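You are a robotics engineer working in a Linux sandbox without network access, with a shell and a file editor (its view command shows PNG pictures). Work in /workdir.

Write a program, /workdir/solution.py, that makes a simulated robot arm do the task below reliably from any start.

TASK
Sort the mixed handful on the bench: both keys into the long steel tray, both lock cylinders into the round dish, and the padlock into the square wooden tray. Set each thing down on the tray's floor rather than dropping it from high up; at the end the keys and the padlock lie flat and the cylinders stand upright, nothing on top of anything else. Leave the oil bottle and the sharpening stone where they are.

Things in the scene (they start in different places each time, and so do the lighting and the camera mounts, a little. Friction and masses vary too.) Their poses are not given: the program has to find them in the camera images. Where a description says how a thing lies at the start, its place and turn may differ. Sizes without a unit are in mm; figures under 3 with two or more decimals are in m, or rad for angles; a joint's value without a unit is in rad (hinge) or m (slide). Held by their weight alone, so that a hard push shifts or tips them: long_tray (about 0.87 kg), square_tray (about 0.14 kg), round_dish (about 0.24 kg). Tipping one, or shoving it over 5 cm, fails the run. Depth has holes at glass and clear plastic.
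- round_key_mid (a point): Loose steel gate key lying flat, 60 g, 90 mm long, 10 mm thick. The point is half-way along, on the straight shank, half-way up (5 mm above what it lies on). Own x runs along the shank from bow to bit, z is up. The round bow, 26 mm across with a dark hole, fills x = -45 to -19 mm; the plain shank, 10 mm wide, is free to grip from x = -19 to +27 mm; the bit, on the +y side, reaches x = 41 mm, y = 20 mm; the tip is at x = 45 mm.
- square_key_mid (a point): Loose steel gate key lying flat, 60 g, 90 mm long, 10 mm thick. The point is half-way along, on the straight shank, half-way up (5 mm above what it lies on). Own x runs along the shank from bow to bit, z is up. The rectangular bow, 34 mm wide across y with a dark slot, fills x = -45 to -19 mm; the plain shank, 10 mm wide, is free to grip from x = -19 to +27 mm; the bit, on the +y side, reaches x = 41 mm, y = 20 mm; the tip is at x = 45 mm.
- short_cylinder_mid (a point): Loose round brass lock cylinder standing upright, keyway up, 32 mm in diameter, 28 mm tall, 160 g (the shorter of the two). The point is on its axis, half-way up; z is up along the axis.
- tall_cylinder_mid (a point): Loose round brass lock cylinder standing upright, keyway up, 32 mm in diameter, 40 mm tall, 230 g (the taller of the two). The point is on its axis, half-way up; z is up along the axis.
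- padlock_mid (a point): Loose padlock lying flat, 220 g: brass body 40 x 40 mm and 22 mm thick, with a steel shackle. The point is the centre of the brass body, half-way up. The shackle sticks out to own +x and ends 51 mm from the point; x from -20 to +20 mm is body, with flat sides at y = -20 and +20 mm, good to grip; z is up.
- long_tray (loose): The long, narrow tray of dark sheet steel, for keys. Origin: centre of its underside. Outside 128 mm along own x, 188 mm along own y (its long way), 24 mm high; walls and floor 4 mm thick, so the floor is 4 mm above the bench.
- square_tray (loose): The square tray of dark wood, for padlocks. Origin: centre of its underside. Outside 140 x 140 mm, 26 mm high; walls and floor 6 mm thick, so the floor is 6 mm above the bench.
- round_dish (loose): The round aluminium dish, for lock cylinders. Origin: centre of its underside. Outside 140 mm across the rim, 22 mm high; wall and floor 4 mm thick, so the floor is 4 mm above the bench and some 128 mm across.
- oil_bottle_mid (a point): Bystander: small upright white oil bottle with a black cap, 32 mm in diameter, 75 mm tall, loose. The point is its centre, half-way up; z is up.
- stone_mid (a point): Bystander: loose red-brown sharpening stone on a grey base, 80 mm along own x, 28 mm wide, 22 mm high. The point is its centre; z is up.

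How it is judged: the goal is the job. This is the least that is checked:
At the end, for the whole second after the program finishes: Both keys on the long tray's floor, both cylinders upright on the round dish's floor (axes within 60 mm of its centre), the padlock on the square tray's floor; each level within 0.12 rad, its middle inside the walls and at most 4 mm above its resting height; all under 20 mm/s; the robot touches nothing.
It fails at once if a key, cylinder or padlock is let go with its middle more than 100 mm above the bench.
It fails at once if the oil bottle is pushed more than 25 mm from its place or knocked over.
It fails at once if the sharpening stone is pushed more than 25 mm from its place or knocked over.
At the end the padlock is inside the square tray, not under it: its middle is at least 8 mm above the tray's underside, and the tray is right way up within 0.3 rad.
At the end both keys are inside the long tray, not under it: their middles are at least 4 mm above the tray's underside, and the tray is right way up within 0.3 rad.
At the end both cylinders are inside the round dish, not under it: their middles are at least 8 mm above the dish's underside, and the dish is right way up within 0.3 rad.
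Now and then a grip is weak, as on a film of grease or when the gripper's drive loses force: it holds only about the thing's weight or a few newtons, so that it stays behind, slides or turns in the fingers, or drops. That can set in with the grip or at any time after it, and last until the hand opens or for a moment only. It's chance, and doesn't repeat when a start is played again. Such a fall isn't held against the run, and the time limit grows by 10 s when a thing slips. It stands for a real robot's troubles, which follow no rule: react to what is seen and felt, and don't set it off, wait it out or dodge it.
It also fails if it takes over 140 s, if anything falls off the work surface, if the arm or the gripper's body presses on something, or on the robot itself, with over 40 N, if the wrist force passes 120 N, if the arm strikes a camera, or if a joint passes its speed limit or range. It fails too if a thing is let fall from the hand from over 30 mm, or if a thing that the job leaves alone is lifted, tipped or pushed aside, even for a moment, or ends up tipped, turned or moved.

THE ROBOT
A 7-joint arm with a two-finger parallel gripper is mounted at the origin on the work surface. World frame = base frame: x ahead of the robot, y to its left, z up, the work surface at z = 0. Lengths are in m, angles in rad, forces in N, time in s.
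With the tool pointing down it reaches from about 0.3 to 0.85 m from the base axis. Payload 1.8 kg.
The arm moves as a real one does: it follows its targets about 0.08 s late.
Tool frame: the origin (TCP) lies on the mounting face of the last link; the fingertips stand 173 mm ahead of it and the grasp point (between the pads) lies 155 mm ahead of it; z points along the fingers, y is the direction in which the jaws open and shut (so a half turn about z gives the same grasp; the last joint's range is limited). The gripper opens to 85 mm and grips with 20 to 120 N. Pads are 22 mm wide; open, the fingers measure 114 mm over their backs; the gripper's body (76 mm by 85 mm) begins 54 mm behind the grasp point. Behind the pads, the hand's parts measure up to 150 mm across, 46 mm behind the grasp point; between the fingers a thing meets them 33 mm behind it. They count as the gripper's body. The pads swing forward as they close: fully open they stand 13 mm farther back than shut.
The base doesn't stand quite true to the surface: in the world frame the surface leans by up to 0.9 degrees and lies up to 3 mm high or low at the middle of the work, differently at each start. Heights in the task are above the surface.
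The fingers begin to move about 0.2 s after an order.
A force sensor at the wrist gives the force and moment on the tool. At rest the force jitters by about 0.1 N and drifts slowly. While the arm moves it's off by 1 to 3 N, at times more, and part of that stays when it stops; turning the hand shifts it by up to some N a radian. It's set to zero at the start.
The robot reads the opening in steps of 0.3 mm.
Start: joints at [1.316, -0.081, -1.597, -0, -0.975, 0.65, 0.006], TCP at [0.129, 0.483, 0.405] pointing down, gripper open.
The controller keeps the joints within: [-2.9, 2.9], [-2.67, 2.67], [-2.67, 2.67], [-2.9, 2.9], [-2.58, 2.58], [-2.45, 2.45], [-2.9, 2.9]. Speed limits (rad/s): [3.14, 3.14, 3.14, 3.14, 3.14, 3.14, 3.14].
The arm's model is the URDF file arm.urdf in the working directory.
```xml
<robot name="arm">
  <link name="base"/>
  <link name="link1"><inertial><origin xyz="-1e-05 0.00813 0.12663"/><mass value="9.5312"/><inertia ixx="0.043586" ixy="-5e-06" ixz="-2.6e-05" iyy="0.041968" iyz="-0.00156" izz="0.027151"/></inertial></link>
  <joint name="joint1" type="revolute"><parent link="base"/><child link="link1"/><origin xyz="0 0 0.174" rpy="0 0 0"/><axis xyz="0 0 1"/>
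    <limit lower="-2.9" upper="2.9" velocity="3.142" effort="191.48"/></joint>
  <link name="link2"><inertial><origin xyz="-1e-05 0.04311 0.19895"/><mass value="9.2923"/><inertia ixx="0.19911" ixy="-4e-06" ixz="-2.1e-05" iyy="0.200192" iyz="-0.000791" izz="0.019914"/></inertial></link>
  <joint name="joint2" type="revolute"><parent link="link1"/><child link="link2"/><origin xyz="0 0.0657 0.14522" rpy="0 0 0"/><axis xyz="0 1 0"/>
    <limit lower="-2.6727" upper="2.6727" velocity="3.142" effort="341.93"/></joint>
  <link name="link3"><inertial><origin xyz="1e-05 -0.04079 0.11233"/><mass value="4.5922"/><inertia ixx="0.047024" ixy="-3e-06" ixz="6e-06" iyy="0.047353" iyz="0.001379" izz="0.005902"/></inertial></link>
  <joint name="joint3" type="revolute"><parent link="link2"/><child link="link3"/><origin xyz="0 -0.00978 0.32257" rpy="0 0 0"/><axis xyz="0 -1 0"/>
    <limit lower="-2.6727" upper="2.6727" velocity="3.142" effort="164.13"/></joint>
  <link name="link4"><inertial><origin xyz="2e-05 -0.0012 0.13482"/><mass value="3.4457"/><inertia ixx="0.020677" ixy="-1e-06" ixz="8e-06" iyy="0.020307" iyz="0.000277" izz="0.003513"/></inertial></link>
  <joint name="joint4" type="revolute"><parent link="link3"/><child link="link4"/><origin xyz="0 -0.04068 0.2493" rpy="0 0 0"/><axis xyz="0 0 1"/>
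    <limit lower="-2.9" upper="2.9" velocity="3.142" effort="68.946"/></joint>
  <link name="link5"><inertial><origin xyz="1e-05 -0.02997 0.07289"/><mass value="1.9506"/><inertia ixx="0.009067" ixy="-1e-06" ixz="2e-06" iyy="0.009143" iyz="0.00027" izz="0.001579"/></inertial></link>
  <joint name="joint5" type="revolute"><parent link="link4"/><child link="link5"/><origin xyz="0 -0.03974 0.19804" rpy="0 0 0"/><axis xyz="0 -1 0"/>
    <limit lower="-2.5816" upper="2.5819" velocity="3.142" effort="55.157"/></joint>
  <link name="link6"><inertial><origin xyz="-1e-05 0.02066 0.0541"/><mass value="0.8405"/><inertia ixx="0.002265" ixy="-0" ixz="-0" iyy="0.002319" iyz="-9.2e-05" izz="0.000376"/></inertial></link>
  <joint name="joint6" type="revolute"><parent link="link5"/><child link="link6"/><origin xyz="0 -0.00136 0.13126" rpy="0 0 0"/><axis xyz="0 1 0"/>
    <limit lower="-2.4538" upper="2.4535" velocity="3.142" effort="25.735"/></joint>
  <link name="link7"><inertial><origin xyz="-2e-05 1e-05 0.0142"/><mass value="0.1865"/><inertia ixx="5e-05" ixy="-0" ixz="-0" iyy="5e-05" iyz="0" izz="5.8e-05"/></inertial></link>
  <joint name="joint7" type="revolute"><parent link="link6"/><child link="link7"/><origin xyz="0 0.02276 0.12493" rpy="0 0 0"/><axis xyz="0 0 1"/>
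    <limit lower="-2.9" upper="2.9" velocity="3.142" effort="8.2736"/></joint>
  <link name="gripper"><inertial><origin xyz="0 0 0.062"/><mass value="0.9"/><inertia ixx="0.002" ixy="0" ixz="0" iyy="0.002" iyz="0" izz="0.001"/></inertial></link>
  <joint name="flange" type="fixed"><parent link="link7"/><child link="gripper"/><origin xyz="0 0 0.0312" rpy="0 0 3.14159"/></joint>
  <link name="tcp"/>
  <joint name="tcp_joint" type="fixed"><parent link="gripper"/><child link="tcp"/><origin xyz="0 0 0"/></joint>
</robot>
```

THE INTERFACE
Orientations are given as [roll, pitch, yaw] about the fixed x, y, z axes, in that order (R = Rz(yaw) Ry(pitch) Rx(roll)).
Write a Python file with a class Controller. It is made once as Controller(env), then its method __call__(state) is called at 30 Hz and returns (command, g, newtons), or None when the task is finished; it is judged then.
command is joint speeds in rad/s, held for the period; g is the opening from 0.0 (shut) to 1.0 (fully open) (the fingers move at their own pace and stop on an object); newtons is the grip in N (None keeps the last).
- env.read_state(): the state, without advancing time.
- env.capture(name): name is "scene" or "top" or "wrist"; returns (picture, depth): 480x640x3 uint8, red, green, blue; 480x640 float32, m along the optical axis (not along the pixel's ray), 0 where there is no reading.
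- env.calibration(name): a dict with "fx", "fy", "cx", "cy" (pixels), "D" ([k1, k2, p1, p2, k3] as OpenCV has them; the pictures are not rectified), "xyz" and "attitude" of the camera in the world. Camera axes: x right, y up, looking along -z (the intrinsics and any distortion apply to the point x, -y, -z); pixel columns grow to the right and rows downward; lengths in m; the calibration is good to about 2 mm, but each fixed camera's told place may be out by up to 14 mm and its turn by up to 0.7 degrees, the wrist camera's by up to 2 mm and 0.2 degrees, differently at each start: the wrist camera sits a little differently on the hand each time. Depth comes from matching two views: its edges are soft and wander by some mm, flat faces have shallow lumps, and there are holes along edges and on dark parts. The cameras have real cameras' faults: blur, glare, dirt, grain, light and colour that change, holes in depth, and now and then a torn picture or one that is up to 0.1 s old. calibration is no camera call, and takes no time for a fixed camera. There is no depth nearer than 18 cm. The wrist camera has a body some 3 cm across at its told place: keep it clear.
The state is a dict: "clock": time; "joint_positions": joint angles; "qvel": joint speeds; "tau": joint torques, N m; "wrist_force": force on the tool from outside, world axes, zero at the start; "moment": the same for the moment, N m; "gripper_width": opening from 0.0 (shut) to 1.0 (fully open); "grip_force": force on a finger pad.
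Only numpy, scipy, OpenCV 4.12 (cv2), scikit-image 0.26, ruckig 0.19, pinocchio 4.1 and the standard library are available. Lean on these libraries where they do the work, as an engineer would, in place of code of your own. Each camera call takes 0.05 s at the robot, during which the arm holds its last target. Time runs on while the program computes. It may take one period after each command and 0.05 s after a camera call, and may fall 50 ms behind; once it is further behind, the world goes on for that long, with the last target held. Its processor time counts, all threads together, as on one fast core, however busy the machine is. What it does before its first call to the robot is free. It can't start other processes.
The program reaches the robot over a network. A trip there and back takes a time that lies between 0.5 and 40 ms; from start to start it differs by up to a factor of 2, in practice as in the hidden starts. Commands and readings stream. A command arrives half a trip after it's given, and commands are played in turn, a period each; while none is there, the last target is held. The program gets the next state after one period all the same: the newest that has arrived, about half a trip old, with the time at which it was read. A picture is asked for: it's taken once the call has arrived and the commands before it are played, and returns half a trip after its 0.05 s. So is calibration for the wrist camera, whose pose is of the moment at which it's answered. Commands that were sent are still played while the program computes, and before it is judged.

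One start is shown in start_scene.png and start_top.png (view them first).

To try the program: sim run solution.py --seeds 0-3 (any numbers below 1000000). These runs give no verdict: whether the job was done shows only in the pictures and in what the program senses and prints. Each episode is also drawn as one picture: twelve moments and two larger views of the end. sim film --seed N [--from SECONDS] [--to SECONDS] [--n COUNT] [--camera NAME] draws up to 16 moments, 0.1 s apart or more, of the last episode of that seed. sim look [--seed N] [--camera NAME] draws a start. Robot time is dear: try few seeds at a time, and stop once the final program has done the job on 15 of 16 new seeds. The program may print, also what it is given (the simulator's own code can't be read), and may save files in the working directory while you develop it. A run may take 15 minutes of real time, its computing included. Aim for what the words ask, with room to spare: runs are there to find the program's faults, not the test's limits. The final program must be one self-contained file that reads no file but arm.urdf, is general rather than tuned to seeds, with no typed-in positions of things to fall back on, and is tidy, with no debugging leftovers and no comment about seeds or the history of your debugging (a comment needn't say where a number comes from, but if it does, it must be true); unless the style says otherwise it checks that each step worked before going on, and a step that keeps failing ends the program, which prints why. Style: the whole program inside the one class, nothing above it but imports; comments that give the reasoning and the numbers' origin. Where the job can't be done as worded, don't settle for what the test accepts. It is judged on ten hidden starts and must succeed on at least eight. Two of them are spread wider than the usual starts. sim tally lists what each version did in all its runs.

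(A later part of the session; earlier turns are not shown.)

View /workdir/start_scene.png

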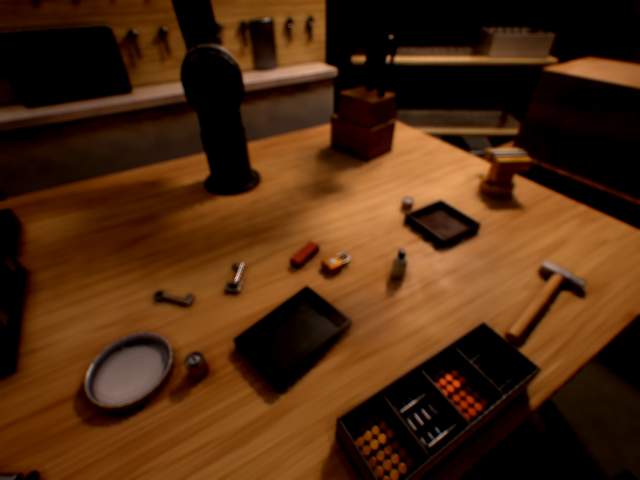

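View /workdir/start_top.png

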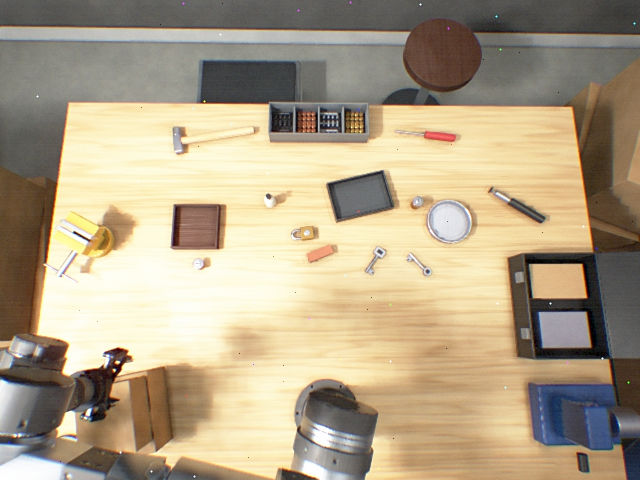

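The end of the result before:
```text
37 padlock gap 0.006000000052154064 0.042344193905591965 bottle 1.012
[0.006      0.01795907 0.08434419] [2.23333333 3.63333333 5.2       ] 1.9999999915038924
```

```bash
cd /workdir; cat solution.py | sed -n 1,420p; awk 'length>100{print FILENAME": "FNR": "length}' solution.py
```

```bash
cd /workdir; sed -n '420,$p' solution.py
```

```text
import itertools
from collections import deque
from types import SimpleNamespace

import cv2
import numpy as np
import pinocchio as pin
from ruckig import ControlInterface, InputParameter, Ruckig, Trajectory
from scipy.interpolate import CubicSpline
from scipy.spatial.transform import Rotation
from skimage.feature import peak_local_max


class Controller:
    """Sorts two keys, two lock cylinders and a padlock into their trays.

    The wrist camera's depth is turned into height maps of the bench, and the task's shapes are
    fitted to them. Each thing then goes round one loop: look at it from close by, and unless it
    rests properly in its tray, move it there. The look that checks a move is also the start of
    the next try, so a thing that slipped, fell or toppled is simply found and moved again.

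    The job is a generator that yields one joint speed command per period. A step that keeps
    failing raises RuntimeError, which ends the program with the reason printed.

    A hand pose is (x, y, z, yaw, tilt) in the bench's frame (z = 0 on the bench): the place of
    the shut fingertips, the heading of the tool's x axis, and the lean about the jaws' axis.
    """

    # The robot, from the task's description.
    DT = 1 / 30
    START = np.array([1.316, -0.081, -1.597, 0.0, -0.975, 0.65, 0.006])
    JOINT_RANGE = np.array([2.9, 2.67, 2.67, 2.9, 2.58, 2.45, 2.9]) - 0.06   # kept off the stops
    JOINT_SPEED = 2.0          # two thirds of the limit
    ACCEL = 1.2
    TIP = 0.173
    OPEN = 0.085
    FIRM, LIGHT = 60.0, 20.0   # grips: for carrying, and the least, which lets a thing settle
    CAMERA = np.array([0.076, -0.020, 0.031])   # in the tool frame, as its calibration gives it

    # Height maps cover all that the arm can reach in front of it.
    CELL = 0.002
    CORNER = np.array([0.08, -0.76])
    SIZE = (430, 760)
    LAYER = 0.008              # height step of the clearance field

    # Fingertip heights. A key that swings on end hangs 45 mm below the grip and must still clear
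    # the 26 mm walls; at that height every thing's middle stays below the task's 100 mm.
    CARRY_Z = 0.072
    LOOK_Z = 0.135             # over the 75 mm bottle, with all things beyond depth's 18 cm
    TRAY_LOOK_Z = 0.22         # a whole tray fits the picture
    SURVEY_Z = 0.33            # the picture spans the arm's reach

    MATCH = 0.33               # worst misfit accepted: 0 is a perfect fit, 0.5 is bare bench
    PROPPED = 0.0035           # a thing seen this much too high rests on something (task: 4 mm)
    TRIES = 5                  # moves of one thing before giving up

    def __init__(self, env):
        self.model = pin.buildModelFromUrdf("arm.urdf")
        self.data = self.model.createData()
        self.tcp = self.model.getFrameId("tcp")
        self.env = env
        self.state = None
        self.lifts = deque(maxlen=5)   # the latest upward forces on the hand
        self.bench = pin.SE3.Identity()
        self.q = self.START.copy()     # the arm's target: the start plus all speeds commanded
        hand = self.hand_frame(self.q)
        self.pose = np.r_[hand.translation, np.arctan2(*hand.rotation[1::-1, 0]), 0.0]
        self.opening, self.grip = self.OPEN, self.FIRM
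        self.rays = None
        self.cells = np.moveaxis(np.indices(self.SIZE), 0, -1) * self.CELL + self.CORNER
        self.fixed = np.zeros(self.SIZE, np.float32)   # heights of all that is to be left alone
        self.surveyed = np.zeros(self.SIZE, np.float32)
        self.describe_scene()
        self.steps = self.job()

    def __call__(self, state):
        self.state = state
        self.lifts.append(state["wrist_force"][2])
        try:
            return next(self.steps), self.opening / self.OPEN, self.grip
        except StopIteration:
            print("Done: all five things were seen resting in their trays.")
        except RuntimeError as reason:
            print(f"Giving up: {reason}.")
        return None

    # ------------------------------------------------------------------ the job

    def job(self):
        # The hand starts just above a tall box, so it rises before it goes anywhere.
        yield from self.move_z(self.SURVEY_Z, 0.4)
        yield from self.take_stock()
        waiting = list(self.things)
        while waiting:
            waiting.sort(key=lambda thing: np.linalg.norm(thing.at.xy - self.pose[:2]))
            yield from self.sort(waiting.pop(0))
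        # A later move or fall may have upset a thing already sorted: go round until all is well.
        for _ in range(3):
            upset = yield from self.inspect()
            if not upset:
                return
            for thing in upset:
                yield from self.sort(thing)
        raise RuntimeError("the sorted things keep being upset")

    def take_stock(self):
        """Find the trays and things; whatever else stands on the bench is an obstacle."""
        for shift in (0.0, -0.08, 0.06):
            heights = yield from self.survey(shift)
            for item in self.trays + self.things:
                item.at = None
            for item in self.trays + self.things:
                rest = self.without_others(heights, item)
                fits = [fit for fit in self.search(item.shapes[:1], rest) if abs(fit.lift) < 0.006]
                item.at = fits[0] if fits else None
            missing = [item.name for item in self.trays + self.things if item.at is None]
            if not missing:
                known = self.grow(self.draw(self.trays + self.things, floors=True), 0.012) > 0
                others = cv2.medianBlur(np.nan_to_num(heights), 3)
                others[known | (others < 0.007)] = 0
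                # The bottle's black cap may give no depth, so what is taller than a cylinder
                # counts as bottle-high; and an obstacle may go on where the camera cannot see.
                others[(others > 0.045) & (others < 0.075)] = 0.075
                self.surveyed = self.grow(np.float32(~np.isnan(heights)), 0.016)
                self.fixed = np.where(np.isnan(heights) & ~known, self.grow(others, 0.016), others)
                return
        raise RuntimeError("could not find the " + ", ".join(missing))

    def sort(self, thing):
        """Move one thing until it is seen resting in its tray."""
        for moves in itertools.count():
            yield from self.locate(thing)
            if self.is_sorted(thing):
                return
            if moves == self.TRIES:
                raise RuntimeError(f"the {thing.name} is not in place after {moves} tries")
            trouble = yield from self.transfer(thing)
            if trouble:
                print(f"{self.state['clock']:.1f} s: the {thing.name} {trouble}; looking again.")

    def inspect(self):
        """Look into every tray once more; returns the things that are not as they should be."""
        upset = []
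        across = np.sign(self.pose[1])
        for tray in sorted(self.trays, key=lambda tray: -across * tray.at.xy[1]):
            heights = yield from self.look(tray.at.xy, self.TRAY_LOOK_Z)
            upset += [thing for thing in self.things if thing.tray is tray
                      and not (self.find(thing, heights, 0.03) and self.is_sorted(thing))]
        return upset

    def is_sorted(self, thing):
        """Whether a thing was seen resting level on its tray's floor."""
        at = thing.at
        # A cylinder's small, stepped top reads up to 0.07 off level; but it cannot stay a little
        # tilted either: it stands, or it has fallen over.
        level = at.shape.posture == "level" and at.slope < (0.2 if thing.kind == "cylinder" else 0.1)
        return level and at.lift < self.PROPPED and self.inside(thing.tray, at.xy) > 0.006

    def transfer(self, thing):
        """Pick a thing up and set it down. Returns what went wrong, or None."""
        if thing.at.shape.posture == "lying":
            thing.at.yaw = yield from self.keyway_heading(thing)
        field = self.clearance_field(thing)
        grasp = self.choose_grasp(thing, field)
        place = self.choose_place(thing, grasp, field)
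        route = self.choose_route(thing, grasp, place, field)
        trouble = yield from self.pick(thing, grasp)
        if not trouble:
            trouble = yield from self.carry(thing, grasp, route, place, field)
        if not self.is_empty():
            yield from self.set_fingers(grasp.opening)
        yield from self.rise(self.LOOK_Z)
        if abs(self.pose[4]) > 0.01:
            yield from self.move(np.r_[self.pose[:4], 0.0])
        return trouble

    def pick(self, thing, grasp):
        """Go down round the thing and shut the fingers. Returns what went wrong, or None."""
        self.opening = grasp.opening
        low = grasp.pose[2]
        yield from self.move(self.at_height(grasp.pose, self.LOOK_Z))
        # Fast moves stray by up to 8 mm, so the part beside the thing or a close neighbour is slow.
        yield from self.move_z(low + (0.045 if grasp.gap < 0.02 else thing.height + 0.008), 0.3)
        yield from self.settle()
        met = yield from self.lower(low + (0.004 if grasp.feel else 0.0), 0.04)
        if met and self.pose[2] > low + 0.006:
            return "could not be reached, as a finger met something"
        if grasp.feel and not met:
            # A key is only 10 mm thick and the camera's height may be out by 2 mm, so the
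            # fingertips feel for the surface.
            met = yield from self.lower(low - 0.006, 0.012, 3.0)
        if met:
            yield from self.move_z(self.pose[2] + 0.002, 0.05)
        self.grip = self.FIRM
        yield from self.set_fingers(0.0)
        if abs(self.width() - thing.width) > 0.006:
            return f"was not gripped (the fingers stopped at {1e3 * self.width():.0f} mm)"
        return None

    def carry(self, thing, grasp, route, place, field):
        """Lift, carry and set down. Returns what went wrong, or None.

        A failing grip shows at once in the pads' force, which is otherwise steady. The thing may
        then have slid or turned, so it is put down at the first free spot and taken afresh."""
        gripped, taken_at = self.width(), self.pose[2]
        failed = False

        def failing():
            nonlocal failed
            failed |= (self.state["grip_force"] < self.FIRM / 2
                       or abs(self.width() - gripped) > 0.004)
            return failed

        def down_from(pose):
            floor = self.floor_at(pose[:2])
            return self.at_height(pose, floor + self.rest_height(grasp, pose[4]))

        def must_stop():
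            if not failing():
                return False
            ahead = np.linalg.norm(route[:, :2] - self.pose[:2], axis=1)
            return self.is_empty() or free[ahead < 0.06].all()   # braking takes some 40 mm

        points = np.vstack([grasp.held, self.hand_points(grasp.opening)])
        free = self.clearance(field, np.array([down_from(pose) for pose in route]), points) > 0.015
        # Cylinders go slowly so that one which slips out lands without toppling: the energy to
        # tip the tall one over its edge is that of 0.33 m/s.
        speed = 0.22 if thing.kind == "cylinder" else 0.32
        if (yield from self.rise(route[0, 2], failing)):
            rest = taken_at
        elif (yield from self.follow(route, speed, must_stop)):
            rest = down_from(self.pose)[2]
        else:
            rest = place[2] + taken_at - grasp.pose[2]
        if not failed:
            yield from self.settle()
        thing.at.xy = self.pose[:2].copy()
        askew = yield from self.set_down(rest)
        if self.is_empty():
            return "slipped out of the fingers"
        return "shifted in the fingers" if failed or askew else None

    def set_down(self, rest):
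        """Lower the held thing until the floor bears it, which should be with the fingertips at
        the height `rest`. Returns True if it met something sooner."""
        early = self.pose[2] > rest + 0.008 and (yield from self.lower(rest + 0.008, 0.045))
        if early and not self.is_empty():
            # It hangs low or askew. In a light grip the floor can push it back level.
            self.grip = self.LIGHT
            yield from self.wait(0.3)
        yield from self.lower(rest - 0.005, 0.015, 15.0 if early else 4.0)
        return early

    # ------------------------------------------------------------------ shapes

    def describe_scene(self):
        """Top surfaces of the trays and things. Sizes are the task's, but for the key's bit, the
        padlock's shackle and the cylinders' two ends, which were read off depth pictures."""
        def box(x, y, x0, x1, y0, y1):
            return (x >= x0) & (x <= x1) & (y >= y0) & (y <= y1)

        def key(side):
            # One bow for both keys, between the round and the square one in width.
            return lambda x, y: np.maximum(
                0.010 * (box(x, y, -0.045, -0.019, -0.015, 0.015)
                         | box(x, y, -0.045, 0.045, -0.005, 0.005)),
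                0.008 * box(x, side * y, 0.027, 0.041, 0, 0.020))

        def padlock(x, y):
            shackle = (x > 0) & (np.abs(np.hypot(np.maximum(x - 0.035, 0), y) - 0.0125) < 0.0035)
            return np.maximum(0.022 * box(x, y, -0.02, 0.02, -0.02, 0.02), 0.015 * shackle)

        def cylinder(length):
            def upright(x, y):
                return (length - 0.003 * (np.hypot(x, y) > 0.009)) * (np.hypot(x, y) <= 0.016)

            def on_side(x, y):
                crest = 0.016 + np.sqrt(np.maximum(0.016 ** 2 - y * y, 0))
                return crest * box(x, y, -length / 2, length / 2, -0.016, 0.016)

            def hollow_foot(x, y):
                return 0.008 * (np.hypot(x, y) <= 0.016)

            return [self.shape(upright, 0), self.shape(on_side, np.pi, "lying"),
                    self.shape(hollow_foot, 0, "inverted")]

        def tray(name, depth_inside, wall, height, period):
            def walls(x, y):
                # Depth shows a thin wall some 3 mm thicker than it is.
                return height * (np.abs(depth_inside(x, y) + wall / 2) < wall / 2 + 0.0015)
            shape = self.shape(walls, period)
            # It also shows the wall 2 mm lower; and the border on the inside is the floor.
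            shape.top -= 0.002
            shape.z = np.clip(shape.z, wall * (depth_inside(*shape.points.T) > 0), shape.top)
            return SimpleNamespace(name=name, shapes=[shape], depth_inside=depth_inside,
                                   floor=wall, at=None)

        def thing(name, kind, shapes, tray, width, height):
            return SimpleNamespace(name=name, kind=kind, shapes=shapes, tray=tray,
                                   width=width, height=height, at=None)

        long_tray = tray("long tray", lambda x, y: np.minimum(0.060 - abs(x), 0.090 - abs(y)),
                         0.004, 0.024, np.pi)
        square = tray("square tray", lambda x, y: 0.064 - np.maximum(abs(x), abs(y)),
                      0.006, 0.026, np.pi / 2)
        dish = tray("round dish", lambda x, y: 0.065 - np.hypot(x, y), 0.004, 0.022, 0)
        keys = [self.shape(key(side), 2 * np.pi) for side in (1, -1)]   # a fall may flip a key
        self.trays = [long_tray, square, dish]
        self.things = [
            thing("padlock", "padlock", [self.shape(padlock, 2 * np.pi)], square, 0.040, 0.022),
            thing("tall cylinder", "cylinder", cylinder(0.040), dish, 0.032, 0.040),
            thing("short cylinder", "cylinder", cylinder(0.028), dish, 0.032, 0.028),
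            thing("first key", "key", keys, long_tray, 0.010, 0.010),
            thing("second key", "key", keys, long_tray, 0.010, 0.010)]

    def shape(self, surface, period, posture="level"):
        """A surface as sample points: its own, and an 8 mm border that has to be bare."""
        axis = np.arange(-0.11, 0.1101, 0.001)
        x, y = np.meshgrid(axis, axis, indexing="ij")
        z = surface(x, y).astype(np.float32)
        near = cv2.distanceTransform(np.uint8(z == 0), cv2.DIST_L2, 3) <= 8
        deep = cv2.distanceTransform(np.uint8(z > 0), cv2.DIST_L2, 3) >= 3
        pitch = 2 if near.sum() < 6000 else 4
        used = np.zeros_like(near)
        used[::pitch, ::pitch] = near[::pitch, ::pitch]
        points, own = np.c_[x[used], y[used]], z[used] > 0
        return SimpleNamespace(
            surface=surface, posture=posture, top=float(z.max()), points=points, own=own,
            core=deep[used], z=cv2.GaussianBlur(z, (0, 0), 1.0)[used],
            weights=np.where(own, 0.5 / own.sum(), 0.5 / (~own).sum()).astype(np.float32),
            radius=np.linalg.norm(points, axis=1).max(),
            yaws=np.arange(0, max(period, 0.01), np.radians(10)))

    @staticmethod
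    def turn(points, yaw):
        """Points (..., 2) turned about the vertical."""
        c, s = np.cos(yaw), np.sin(yaw)
        x, y = points[..., 0], points[..., 1]
        return np.stack([c * x - s * y, s * x + c * y], -1)

    def own_frame(self, item, xy):
        return np.moveaxis(self.turn(xy - item.at.xy, -item.at.yaw), -1, 0)

    def inside(self, tray, xy):
        """How far points lie inside a tray's walls."""
        return tray.depth_inside(*self.own_frame(tray, xy))

    def floor_at(self, xy):
        """Height of the bench or tray floor under points."""
        return sum((tray.floor * (self.inside(tray, xy) > -tray.floor)
                    for tray in self.trays if tray.at), np.zeros(xy.shape[:-1]))

    def window(self, xy, radius):
        """The part of a map round a point."""
        low, high = (np.clip((xy + r - self.CORNER) / self.CELL, 0, self.SIZE).astype(int)
                     for r in (-radius, radius))
        return np.s_[low[0]:high[0], low[1]:high[1]]

    def draw(self, items, floors=False):
        """Height map of trays and things where they were last seen."""
        heights = np.zeros(self.SIZE, np.float32)
        for item in items:
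            if item.at:
                part = self.window(item.at.xy, item.at.shape.radius)
                z = item.at.shape.surface(*self.own_frame(item, self.cells[part]))
                if hasattr(item, "tray"):
                    z = z + (z > 0) * (self.floor_at(item.at.xy) + max(item.at.lift, 0))
                elif floors:
                    z = np.maximum(z, item.floor * (self.inside(item, self.cells[part]) > 0))
                heights[part] = np.maximum(heights[part], z)
        return heights

    def obstacles(self, item):
        """Height map of everything but one item."""
        others = [other for other in self.trays + self.things if other is not item]
        return np.maximum(self.fixed, self.draw(others))

    def grow(self, heights, margin):
        size = 2 * round(margin / self.CELL) + 1
        return cv2.dilate(heights, cv2.getStructuringElement(cv2.MORPH_ELLIPSE, (size, size)))

    # ------------------------------------------------------------------ seeing

    def capture(self):
        """The points that the wrist camera sees, and its own place, in the bench's frame."""
        for _ in range(3):
            _, depth = self.env.capture("wrist")
            if np.mean(depth > 0) > 0.2:
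                break
        told = self.env.calibration("wrist")
        lens = np.array([[told["fx"], 0, told["cx"]], [0, told["fy"], told["cy"]], [0, 0, 1]])
        if self.rays is None:
            pixels = np.indices(depth.shape, np.float32)[::-1].reshape(2, -1).T
            flat = cv2.undistortPoints(pixels[:, None], lens, np.asarray(told["D"]))[:, 0]
            self.rays = np.c_[flat[:, 0], -flat[:, 1], -np.ones(len(flat))].reshape(480, 640, 3)
        camera = self.bench.inverse() * pin.SE3(
            Rotation.from_euler("xyz", told["attitude"]).as_matrix(), np.asarray(told["xyz"]))
        # Soft edges hang points in the air behind a thing; they show as steep steps in depth.
        smooth = cv2.medianBlur(depth, 3)
        step = cv2.morphologyEx(smooth, cv2.MORPH_GRADIENT, np.ones((3, 3), np.uint8))
        good = (depth > 0) & (step < 0.012)
        points = (self.rays[good] * smooth[good, None]) @ camera.rotation.T + camera.translation
        return SimpleNamespace(points=points, eye=camera.translation)

    @staticmethod
    def bench_plane(points):
        """(a, b, c) of z = a x + b y + c through the bench, which fills most of any view."""
        points = points[np.abs(points[:, 2]) < 0.03]
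        if len(points) < 200:
            raise RuntimeError("the wrist camera does not see the bench")
        terms = np.c_[points[:, :2], np.ones(len(points))]
        plane = np.array([0, 0, np.percentile(points[:, 2], 30)])
        for band in (0.008, 0.005, 0.003, 0.002, 0.0015, 0.0015):
            near = np.abs(terms @ plane - points[:, 2]) < band
            plane = np.linalg.lstsq(terms[near], points[near, 2], rcond=None)[0]
        return plane

    def height_map(self, view):
        """Mean height over the bench in each cell; NaN where nothing was seen."""
        points = view.points
solution.py: 156: 101
solution.py: 504: 101
solution.py: 721: 101
solution.py: 772: 103
```

```text
        points = view.points
        bare = points[::23][self.floor_at(points[::23, :2]) == 0]
        plane = self.bench_plane(bare)
        z = points[:, 2] - points[:, :2] @ plane[:2] - plane[2]
        index = np.rint((points[:, :2] - self.CORNER) / self.CELL).astype(int)
        within = np.all((index >= 0) & (index < self.SIZE), axis=1)
        index, count = np.ravel_multi_index(index[within].T, self.SIZE), np.prod(self.SIZE)
        with np.errstate(invalid="ignore"):
            mean = np.bincount(index, z[within], count) / np.bincount(index, minlength=count)
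        return mean.reshape(self.SIZE).astype(np.float32)

    def survey(self, shift=0.0):
        """Height map of the whole reach from a row of overlapping views. The first survey also
        sets the bench's frame."""
        self.opening = self.OPEN
        yield from self.move_z(self.SURVEY_Z, 0.4)
        views = []
        # The picture's long side runs away from the robot; each view covers 0.35 m across.
        row = np.linspace(0.47, -0.5, 5) + shift
        for y in row if self.pose[1] > 0 else row[::-1]:
            yield from self.move(np.array([0.53 + shift / 2, y, self.SURVEY_Z, np.pi / 2, 0]))
            yield from self.wait(0.35)
            views.append(self.capture())
        if self.bench.isIdentity():
            a, b, c = self.bench_plane(np.vstack([view.points[::23] for view in views]))
            self.bench = pin.SE3(pin.exp3(np.array([b, -a, 0])), np.array([0, 0, c]))
            for view in views:
                view.points = (view.points - self.bench.translation) @ self.bench.rotation
        # Each cell is taken from the view that looks most nearly straight down on it.
        heights, nearest = np.full(self.SIZE, np.nan, np.float32), np.full(self.SIZE, np.inf)
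        for view in views:
            seen = self.height_map(view)
            aside = np.abs(self.cells[..., 1] - view.eye[1])
            better = ~np.isnan(seen) & (aside < nearest)
            heights[better], nearest[better] = seen[better], aside[better]
        return heights

    def view_of(self, xy, z, yaw, aside=0.0):
        """Take a picture of a point, from above it or from `aside` along the jaws' axis."""
        self.opening = self.OPEN
        # The camera leans towards the fingers, so it stands a little beyond the point.
        beyond = 0.15 * (z + self.TIP - self.CAMERA[2])
        hand = xy + self.turn(np.array([beyond - self.CAMERA[0], aside + self.CAMERA[1]]), yaw)
        hand *= np.clip(np.linalg.norm(hand), 0.25, 0.80) / np.linalg.norm(hand)
        yield from self.move(np.r_[hand, z, yaw, 0])
        yield from self.wait(0.35)   # the arm lags by 0.08 s and a picture may be 0.1 s old
        return self.capture()

    def look(self, xy, z):
        """Height map round a point. A tray in full view is fitted anew, in case it was nudged."""
        heights = self.height_map((yield from self.view_of(xy, z, np.arctan2(xy[1], xy[0]))))
        for tray in self.trays:
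            if z >= self.TRAY_LOOK_Z and np.linalg.norm(tray.at.xy - xy) < 0.08:
                fits = self.search(tray.shapes, heights, tray.at.xy, 0.05)
                tray.at = fits[0] if fits else tray.at
        return heights

    def without_others(self, heights, item):
        """Heights over the bench or tray floor, with the other known objects blanked out."""
        others = self.grow(self.obstacles(item), 0.004)
        rest = np.where((others > 0) & (heights < others + 0.005), np.nan, heights)
        for tray in self.trays:
            if tray.at and tray is not item:
                part = self.window(tray.at.xy, tray.at.shape.radius)
                rest[part] -= tray.floor * (self.inside(tray, self.cells[part]) > 0)
        return rest

    def sample(self, heights, points):
        index = ((points - self.CORNER) / self.CELL).astype(np.float32)
        return cv2.remap(heights, index[..., 1], index[..., 0], cv2.INTER_LINEAR,
                         borderValue=np.nan)

    def refine(self, shape, heights, xy):
        """Best fit of a shape near a point, by a grid search that narrows."""
        def misfit(z):
            # Height above the shape's top is free, so that a thing propped on a wall still
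            # matches by its outline. Cells not seen count neither for nor against.
            error = np.abs(np.minimum(z, shape.top) - shape.z) / (0.7 * shape.top)
            return np.nan_to_num(np.minimum(error, 1), nan=0.4) @ shape.weights

        # A sweep of every heading comes first: a shape turned end for end, or the short
        # cylinder turned crosswise, fits nearly as well as the right one.
        moves = np.array([0, -1, 1])
        rounds = [np.array(list(itertools.product(0.003 * moves, 0.003 * moves, shape.yaws)))]
        grid = np.array(list(itertools.product(moves, moves, moves if len(shape.yaws) > 1 else [0])))
        rounds += [step * grid * [1, 1, 1 / shape.radius]
                   for step in (0.003, 0.002, 0.002, 0.001, 0.001, 0.0005, 0.0005)]
        pose = np.r_[xy, 0]
        for offsets in rounds:
            poses = pose + offsets
            z = self.sample(heights, self.turn(shape.points, poses[:, 2:]) + poses[:, None, :2])
            misfits = misfit(z)
            best = misfits.argmin()
            pose = poses[best]
        # What height is left over tells whether the thing rests level on the floor.
        core = shape.core & ~np.isnan(z[best])
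        points, excess = shape.points[core], (z[best] - shape.z)[core]
        lift = slope = 1.0
        if len(points) > 10:
            lift = np.median(excess)
            kept = np.abs(excess - lift) <= np.percentile(np.abs(excess - lift), 85)
            terms = np.c_[points[kept], np.ones(kept.sum())]
            slope = np.hypot(*np.linalg.lstsq(terms, excess[kept], rcond=None)[0][:2])
        return SimpleNamespace(shape=shape, xy=pose[:2], yaw=pose[2], misfit=misfits[best],
                               lift=lift, slope=slope, seen=np.mean(~np.isnan(z[best])))

    def search(self, shapes, heights, xy=np.array([0.5, 0.0]), radius=1.0):
        """Acceptable fits of any of the shapes within a radius of a point, best first."""
        fits = []
        for shape in shapes:
            # Correlation on a map of half the resolution proposes places.
            part = self.window(xy, radius + shape.radius)
            raised = np.clip(heights[part] / (0.6 * shape.top), 0, 1)
            raised = cv2.blur(np.nan_to_num(raised, nan=0.2), (2, 2))[1::2, 1::2]
            half = int(shape.radius / (2 * self.CELL)) + 1
            scores = []
            for yaw in shape.yaws:
                kernel = np.zeros((2 * half + 1,) * 2, np.float32)
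                index = np.rint(self.turn(shape.points, yaw) / (2 * self.CELL)).astype(int) + half
                np.add.at(kernel, tuple(index.T), np.where(shape.own, 1, -1) * shape.weights)
                scores.append(cv2.filter2D(raised, -1, kernel, borderType=cv2.BORDER_CONSTANT))
            for i, j in peak_local_max(np.max(scores, 0), 4, 0.08, num_peaks=8):
                start = self.cells[part][2 * i, 2 * j] + self.CELL / 2
                fits.append(self.refine(shape, heights, start))
        fits = [fit for fit in fits
                if fit.misfit < self.MATCH and np.linalg.norm(fit.xy - xy) < radius]
        # Height counts as well as outline: it is all that tells the cylinders apart.
        return sorted(fits, key=lambda fit: fit.misfit + 8 * abs(fit.lift))

    def find(self, thing, heights, radius):
        """Update a thing's pose from a height map; False if it is not there."""
        fits = self.search(thing.shapes, self.without_others(heights, thing), thing.at.xy, radius)
        # It can be propped up by a wall's height, and only where the clutter round it is known.
        # The hollow foot has so low a shape that anything would match it if that were allowed.
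        fits = [fit for fit in fits
                if -0.006 < fit.lift < (0.006 if fit.shape.posture == "inverted" else 0.026)
                and fit.seen > 0.35 and self.sample(self.surveyed, fit.xy[None, None]) > 0]
        if fits:
            thing.at = fits[0]
        return bool(fits)

    def locate(self, thing):
        """Get a close view of a thing, searching ever wider if it is not where it was."""
        for wider in (self.SURVEY_Z, self.SURVEY_Z, None, None):
            aim = thing.at.xy
            by_tray = any(self.inside(tray, aim) > -0.012 for tray in self.trays)
            heights = yield from self.look(aim, self.TRAY_LOOK_Z if by_tray else self.LOOK_Z)
            if self.find(thing, heights, 0.12):
                if np.linalg.norm(thing.at.xy - aim) < 0.05:
                    return
            elif wider:
                self.find(thing, (yield from self.look(aim, wider)), 0.4)
            else:
                self.find(thing, (yield from self.survey()), 1.0)
        raise RuntimeError(f"the {thing.name} is nowhere to be seen")

    def keyway_heading(self, thing):
        """Which way a lying cylinder's keyway faces. Seen from aslant, that end is a solid face,
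        while the foot shows as a hollow."""
        at = thing.at
        yaw = min(at.yaw - np.pi / 2, at.yaw + np.pi / 2,
                  key=lambda yaw: abs(self.twist(np.r_[at.xy, 0, yaw])))
        solid = {}
        for side in (1, -1):
            view = yield from self.view_of(at.xy, self.LOOK_Z, yaw, 0.12 * side)
            heading = yaw + side * np.pi / 2
            offset = view.points - np.r_[at.xy, self.floor_at(at.xy) + at.lift + 0.016]
            along, across = self.turn(offset[:, :2], -heading).T
            solid[heading] = np.sum((np.abs(along - thing.height / 2) < 0.007)
                                    & (np.hypot(across, offset[:, 2]) < 0.010))
        return max(solid, key=solid.get)

    # ------------------------------------------------------------------ planning

    @staticmethod
    def rotation(yaw, tilt):
        return pin.rpy.rpyToMatrix(np.pi, float(tilt), float(yaw))

    @staticmethod
    def at_height(pose, z):
        return np.r_[pose[:2], z, pose[3:]]

    @staticmethod
    def twist(pose):
        """The hand's yaw from straight out, which is what the last joint has to supply."""
        return (pose[..., 3] - np.arctan2(pose[..., 1], pose[..., 0]) + np.pi) % (2 * np.pi) - np.pi

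    def hand_points(self, opening):
        """Points on the hand's outside, from the fingertips, in the tool's axes. Sizes are the
        task's, but for the thin ends of the fingers and the links, judged from pictures."""
        def block(xs, ys, backs):
            return [(x, y, -back) for x in xs for y in ys for back in backs]

        inner, span = opening / 2, np.linspace
        knuckle = 0.064 + 0.011 * opening / self.OPEN
        side = np.array(
            block(span(-0.011, 0.011, 5), inner + span(0, 0.009, 3), (0, 0.009))
            + block(span(-0.011, 0.011, 4), [inner + 0.0145], (0.018, 0.028))
            + block(span(-0.018, 0.018, 4), inner + span(0.01, 0.026, 2), (0.038, 0.050))
            + block(span(-0.018, 0.018, 3), span(0.03, knuckle, 4), (0.060, 0.085))
            + block(span(-0.038, 0.038, 5), span(0.008, 0.043, 3), (0.072, 0.10, 0.14, 0.18)))
        camera = self.CAMERA - [0, 0, self.TIP] + 0.018 * np.array(
            list(itertools.product((-1, 0, 1), (-1, 0, 1), (1,))))
        return np.vstack([side, side * [1, -1, 1], camera])

    def clearance_field(self, thing):
        """For each height, how far it is sideways to anything taller, the thing itself apart."""
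        heights = self.obstacles(thing)
        return np.stack([cv2.distanceTransform(np.uint8(heights <= z), cv2.DIST_L2, 5)
                         for z in np.arange(18) * self.LAYER]) * self.CELL

    def clearance(self, field, poses, points):
        """Least sideways gap of points fixed to the hand, for each of the poses."""
        gaps = np.empty(len(poses))
        angles, group = np.unique(poses[:, 3:].round(2), axis=0, return_inverse=True)
        for k, (yaw, tilt) in enumerate(angles):
            placed = poses[group == k, None, :3] + points @ self.rotation(yaw, tilt).T
            layer = np.clip((placed[..., 2] - 0.003) // self.LAYER, 0, len(field) - 1).astype(int)
            cell = np.rint((placed[..., :2] - self.CORNER) / self.CELL).astype(int)
            cell = np.clip(cell, 0, np.array(self.SIZE) - 1)
            gaps[group == k] = field[layer, cell[..., 0], cell[..., 1]].min(axis=1)
        return gaps

    def reachable(self, pose):
        """Whether the arm can go from here to above a pose, and down to it."""
        above = self.at_height(pose, self.LOOK_Z)
        there = self.joint_path(self.line(self.pose, above), self.q)
        return there is not None and self.joint_path(self.line(above, pose), there[-1]) is not None

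    def choose_grasp(self, thing, field):
        """The grasp with room for the hand that is nearest to the ideal one."""
        at, posture = thing.at, thing.at.shape.posture
        propped = at.lift > self.PROPPED and posture != "inverted"
        bottom = self.floor_at(at.xy) + (at.lift if propped else 0.0)
        options = []

        def offer(tip, yaw, tilt, penalty):
            for flip, play in itertools.product((0, 1), (0.020, 0.010)):
                pose = np.r_[tip, yaw + np.pi * flip, -tilt if flip else tilt]
                opening = thing.width + play
                gap = self.clearance(field, pose[None], self.hand_points(opening))[0]
                # Room beyond 12 mm is worth nothing more, and the wrist is best left untwisted.
                score = (min(gap, 0.012) - penalty - 0.3 * (0.020 - play)
                         - 0.001 * abs(self.twist(pose)) - 0.02 * (gap < 0.003))
                options.append((score, pose, opening, gap))

        def from_above(along, tips, yaw, penalty):
            tip = np.r_[at.xy + self.turn(np.array([along, 0]), at.yaw), bottom + tips]
            offer(tip, yaw, 0.0, penalty)

        def leaning(along, up, yaw):
            # The hand leans 45 degrees one way to grip and 45 the other way to set down, which
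            # turns a cylinder over by a quarter. The pads' corners stay off the floor if the tips
            # reach 7 mm past a point on the axis that is 16 mm or more above it.
            tip = at.xy + self.turn(np.array([along - 0.005, 0]), yaw)
            offer(np.r_[tip, bottom + up - 0.005], yaw, np.pi / 4, 0.0)

        if thing.kind == "key":
            # The 22 mm pads fit on the free shank when centred between x = -8 and 16 mm.
            for along in (0.0, -0.005, 0.007, 0.013):
                from_above(along, 0.0 if propped else 0.0015, at.yaw, 0.2 * abs(along))
        elif thing.kind == "padlock":
            for along, tips in itertools.product((0.002, -0.007, 0.011), (0.005, 0.012)):
                from_above(along, tips, at.yaw, 0.3 * abs(along - 0.002) + 0.5 * (tips - 0.005))
        elif posture == "level":
            for yaw, tips in itertools.product(np.arange(12) * np.pi / 12,
                                               (0.005, thing.height - 0.012)):
                from_above(0.0, tips, yaw, 0.3 * (tips - 0.005))
        elif posture == "lying":
            leaning(0.018 - thing.height / 2, 0.016, at.yaw)
            from_above(0.0, 0.007, at.yaw, 0.01)   # failing that, take it to where there is room
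        else:
            for yaw in np.arange(16) * np.pi / 8:
                leaning(0.0, 0.018, yaw)
        for _, pose, opening, gap in sorted(options, key=lambda option: -option[0]):
            if self.reachable(pose):
                outline = self.turn(at.shape.points[at.shape.own][::3], at.yaw) + at.xy
                body = np.c_[outline, np.full(len(outline), bottom)]
                if posture != "level":
                    top = 0.032 if posture == "lying" else thing.height
                    body = np.vstack([body, body + [0, 0, top]])
                return SimpleNamespace(
                    pose=pose, opening=opening, gap=gap,
                    feel=thing.kind == "key" and not propped,
                    held=(body - pose[:3]) @ self.rotation(*pose[3:]))
        raise RuntimeError(f"the {thing.name} is out of reach")

    def rest_height(self, grasp, tilt):
        """How high the fingertips are over a floor on which the held thing rests."""
        return -(grasp.held @ self.rotation(0, tilt).T)[:, 2].min()

    def choose_place(self, thing, grasp, field):
        """The hand's pose for setting a thing down where it and the fingers have most room."""
        tilt = -grasp.pose[4]
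        grid = np.moveaxis(np.indices((37, 37)) - 18, 0, -1).reshape(-1, 2)
        if thing.at.shape.posture == ("inverted" if tilt else "lying"):
            poses, bonus, room = self.places_on_bench(thing, thing.at.xy + 0.014 * grid, field)
        else:
            poses, bonus, room = self.places_in_tray(thing, 0.004 * grid)
        poses[:, 2] += self.rest_height(grasp, tilt)
        poses[:, 4] = tilt
        gaps = self.clearance(field, poses, np.vstack([grasp.held, self.hand_points(grasp.opening)]))
        twist = self.twist(poses)
        scores = (np.minimum(gaps, room) + bonus - (gaps < 0.002) - (np.abs(twist) > 2.5)
                  - 0.001 * np.abs(twist - self.twist(grasp.pose)))
        for best in np.argsort(-scores)[:200]:
            if gaps[best] >= 0.002 and self.reachable(poses[best]):
                return poses[best]
        raise RuntimeError(f"there is no room to set down the {thing.name}")

    def places_in_tray(self, thing, grid):
        """Poses on the floor of a thing's tray, how much each is liked, and the room wanted."""
        tray = thing.tray
        depth = tray.depth_inside(*grid.T)
        usable = depth > 0.018
        if any(other.tray is tray and self.inside(tray, other.at.xy) < 0
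               for other in self.things if other is not thing):
            # The first of two keeps to one side, about half-way from the middle to the wall.
            usable &= abs(grid[:, 1]) > 0.043 if thing.kind == "key" else np.hypot(*grid.T) > 0.027
        yaws = tray.at.yaw + np.arange(16) * np.pi / 8
        poses = np.array([(*spot, tray.floor, yaw, 0) for spot in
                          tray.at.xy + self.turn(grid[usable], tray.at.yaw) for yaw in yaws])
        return poses, np.repeat(0.02 * depth[usable], len(yaws)), 0.03

    def places_on_bench(self, thing, spots, field):
        """The same for a cylinder that this move leaves lying. It goes to open bench nearby,
        crosswise to the arm, as only that way can the hand lean over it at any reach."""
        reach = np.linalg.norm(spots, axis=1)
        spots = spots[(self.floor_at(spots) == 0) & (reach > 0.35) & (reach < 0.65)]
        poses = np.array([(*spot, 0, np.arctan2(spot[1], spot[0]) + side * np.pi / 2, 0)
                          for spot in spots for side in (1, -1)])
        hand = self.hand_points(thing.width + 0.02)
        lean_room = np.min([self.clearance(field, poses + [0, 0, 0.011, 0, lean], hand)
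                            for lean in (np.pi / 4, -np.pi / 4)], axis=0)
        distance = np.linalg.norm(poses[:, :2] - thing.at.xy, axis=1)
        return poses, 2 * np.minimum(lean_room, 0.025) - 0.05 * distance, 0.05

    def choose_route(self, thing, grasp, place, field):
        """A curve at carrying height that keeps the hand clear, and as far as it can leaves
        bare bench under the thing in case it drops."""
        straight = self.line(self.at_height(grasp.pose, self.CARRY_Z),
                             self.at_height(place, self.CARRY_Z))
        points = np.vstack([grasp.held, grasp.held + [0, 0, 0.03], self.hand_points(self.OPEN / 2)])
        to_fixed = cv2.distanceTransform(np.uint8(self.fixed == 0), cv2.DIST_L2, 5) * self.CELL
        chord = straight[-1, :2] - straight[0, :2]
        sideways = self.turn(chord, np.pi / 2) / max(np.linalg.norm(chord), 0.1)
        s = np.linspace(0, 1, len(straight))[:, None]
        routes = []
        for a, b in itertools.product(np.linspace(-0.36, 0.36, 13), repeat=2):
            route = straight.copy()
            route[:, :2] += 3 * s * (1 - s) * (a * (1 - s) + b * s) * sideways   # a Bezier curve
            reach = np.linalg.norm(route[:, :2], axis=1)
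            if reach.min() >= min(0.29, *reach[[0, -1]]) and reach.max() <= max(0.78, *reach[[0, -1]]):
                # Even steps along the curve make for an even speed.
                steps = np.linalg.norm(np.diff(route[:, :2], axis=0), axis=1) + 1e-4
                arc = np.r_[0, np.cumsum(steps)]
                route[:, :2] = CubicSpline(arc / arc[-1], route[:, :2])(s[:, 0])
                route[:, 3] = np.arctan2(route[:, 1], route[:, 0]) + self.twist(straight)
                routes.append(route)
        routes = np.array(routes or [straight])
        gaps = self.clearance(field, routes.reshape(-1, 5), points).reshape(len(routes), -1)
        xy = routes[..., :2]
        risk = (1 + 2 * (self.sample(field[0], xy) < 0.045) + 2 * (self.floor_at(xy) > 0)
                + 8 * (self.sample(to_fixed, xy) < 0.075))
        costs = (np.sum(risk[:, 1:] * np.linalg.norm(np.diff(xy, axis=1), axis=2), axis=1)
                 + 100 * np.maximum(0.025 - gaps, 0).mean(axis=1) + 10 * (gaps.min(axis=1) < 0.004))
        start = self.joint_path(self.line(self.pose, straight[0]), self.q)
        for best in np.argsort(costs):
            if start is not None and self.joint_path(routes[best], start[-1]) is not None:
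                return routes[best]
        raise RuntimeError(f"there is no way to carry the {thing.name}")

    # ------------------------------------------------------------------ moving

    def hand_frame(self, q):
        """The fingertips' frame over the bench."""
        pin.framesForwardKinematics(self.model, self.data, np.asarray(q))
        tips = pin.SE3(np.eye(3), np.array([0, 0, self.TIP]))
        return self.bench.inverse() * self.data.oMf[self.tcp] * tips

    def line(self, start, end):
        """Poses along a straight line, bent out where it would pass close to the base. The
        twist changes evenly, which keeps the last joint within its range."""
        poses = np.linspace(start, end, 31)
        radius = np.linalg.norm(poses[:, :2], axis=1)
        s = np.linspace(0, 1, len(poses))
        inward = max(min(radius[0], radius[-1], 0.3) - radius.min(), 0)
        poses[:, :2] *= (1 + inward * 4 * s * (1 - s) / radius)[:, None]
        poses[:, 3] = (np.arctan2(poses[:, 1], poses[:, 0])
                       + np.linspace(self.twist(start), self.twist(end), len(poses)))
        return poses

    def joint_path(self, poses, q):
        """Joint angles along poses, starting from q; None if the arm cannot follow them."""
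        path = []
        for pose in poses:
            turn = self.rotation(*pose[3:])
            goal = self.bench * pin.SE3(turn, pose[:3] - self.TIP * turn[:, 2])
            if np.linalg.norm(pose[:2] - 0.33 * turn[:2, 2]) < 0.22:
                return None   # the wrist, 0.33 m behind the fingertips, would touch the base
            # Joints 5 and 6 are parallel. Fixing joint 6 by the reach settles the spare freedom:
            # its angle at the start at the start's reach, and stretching out from there.
            q = q.copy()
            q[5] = self.START[5] + 1.8 * (np.linalg.norm(goal.translation[:2]) - 0.5)
            free = [0, 1, 2, 3, 4, 6]
            for _ in range(12):
                jacobian = pin.computeFrameJacobian(self.model, self.data, q, self.tcp,
                                                    pin.LOCAL_WORLD_ALIGNED)[:, free]
                now = pin.updateFramePlacement(self.model, self.data, self.tcp)
                error = np.r_[goal.translation - now.translation,
                              pin.log3(goal.rotation @ now.rotation.T)]
                if np.abs(error).max() < 1e-6:
                    break
                q[free] += np.clip(np.linalg.solve(jacobian, error), -0.3, 0.3)
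            else:
                return None
            if np.any(np.abs(q) > self.JOINT_RANGE) or (path and np.abs(q - path[-1]).max() > 0.5):
                return None
            path.append(q)
        return np.array(path)

    def follow(self, poses, speed, stop=None, accel=ACCEL):
        """Move smoothly along poses. Brakes early, and returns True, once stop() holds."""
        path = self.joint_path(poses, self.q)
        if path is None:
            raise RuntimeError(f"the arm cannot reach {poses[-1].round(3)}")
        s = np.linspace(0, 1, len(poses))
        joints = CubicSpline(s, path + np.outer(1 - s, self.q - path[0]))
        hand = CubicSpline(s, poses)
        length = max(np.linalg.norm(hand(s, 1)[:, :3], axis=1).max(), 1e-4)
        sweep = max(np.abs(joints(s, 1)).max(), 1e-4)
        plan, timing = InputParameter(1), Trajectory(1)
        plan.current_position, plan.target_position = [0.0], [1.0]
        plan.max_velocity = [min(speed / length, self.JOINT_SPEED / sweep)]
        plan.max_acceleration = [min(accel / length, 5 / sweep)]
        plan.max_jerk = [7 * plan.max_acceleration[0]]
        Ruckig(1).calculate(plan, timing)
        t, stopped = 0.0, False
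        while t < timing.duration:
            t += self.DT
            now = timing.at_time(min(t, timing.duration))
            along = min(now[0][0], 1.0)
            speeds = (joints(along) - self.q) / self.DT
            self.q, self.pose = joints(along), hand(along)
            yield speeds
            if stop and not stopped and stop():
                plan.current_position, plan.current_velocity, plan.current_acceleration = now
                plan.control_interface = ControlInterface.Velocity
                plan.max_acceleration = [min(self.ACCEL / length, 5 / sweep)]
                plan.max_jerk = [28 * plan.max_acceleration[0]]
                Ruckig(1).calculate(plan, timing)
                t, stopped = 0.0, True
        return stopped

    def move(self, pose, speed=0.6, stop=None):
        return (yield from self.follow(self.line(self.pose, pose), speed, stop))

    def move_z(self, z, speed, stop=None):
        return (yield from self.move(self.at_height(self.pose, z), speed, stop))

    def rise(self, z, stop=None):
        """Go up from between things. The joints' friction lets go unevenly on turning back, and
        a brisk start was seen to throw the hand 9 mm sideways; so the start is gentle."""
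        poses = self.line(self.pose, self.at_height(self.pose, z))
        return (yield from self.follow(poses, 0.3, stop, accel=0.3))

    def lower(self, z, speed, newtons=4.0):
        """Go down until the hand bears on something; True if it does. The force is taken from
        its value just before, as the sensor's zero wanders by some newtons. The speed is kept
        low because the force rises by about 1 N for each mm/s before the arm stops."""
        zero = np.median(self.lifts)
        met = []

        def bearing():
            if self.state["wrist_force"][2] - zero > newtons:
                met.append(self.hand_frame(self.state["joint_positions"]).translation[2])
            return bool(met) or self.is_empty()

        if not self.is_empty():
            yield from self.move_z(z, speed, bearing)
        if met:
            yield from self.move_z(met[0], 0.05)   # the target ran ahead: take the load off
        return bool(met)

    def wait(self, seconds):
        for _ in range(round(seconds / self.DT)):
            yield np.zeros(7)

    def settle(self):
        """Wait, though not long, for the arm to come within a millimetre of its target."""
        yield from self.wait(0.15)
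        for _ in range(15):
            tips = self.hand_frame(self.state["joint_positions"]).translation
            if np.linalg.norm(tips - self.pose[:3]) < 0.001:
                return
            yield np.zeros(7)

    def width(self):
        return self.state["gripper_width"] * self.OPEN

    def is_empty(self):
        """Whether the fingers have shut on nothing."""
        return self.width() < 0.002

    def set_fingers(self, opening):
        """Order an opening and wait until the fingers, which start 0.2 s late, have stopped."""
        self.opening = opening
        yield from self.wait(0.3)
        for _ in range(15):
            before = self.width()
            yield from self.wait(0.1)
            if abs(self.width() - before) < 0.0005:
                return
```

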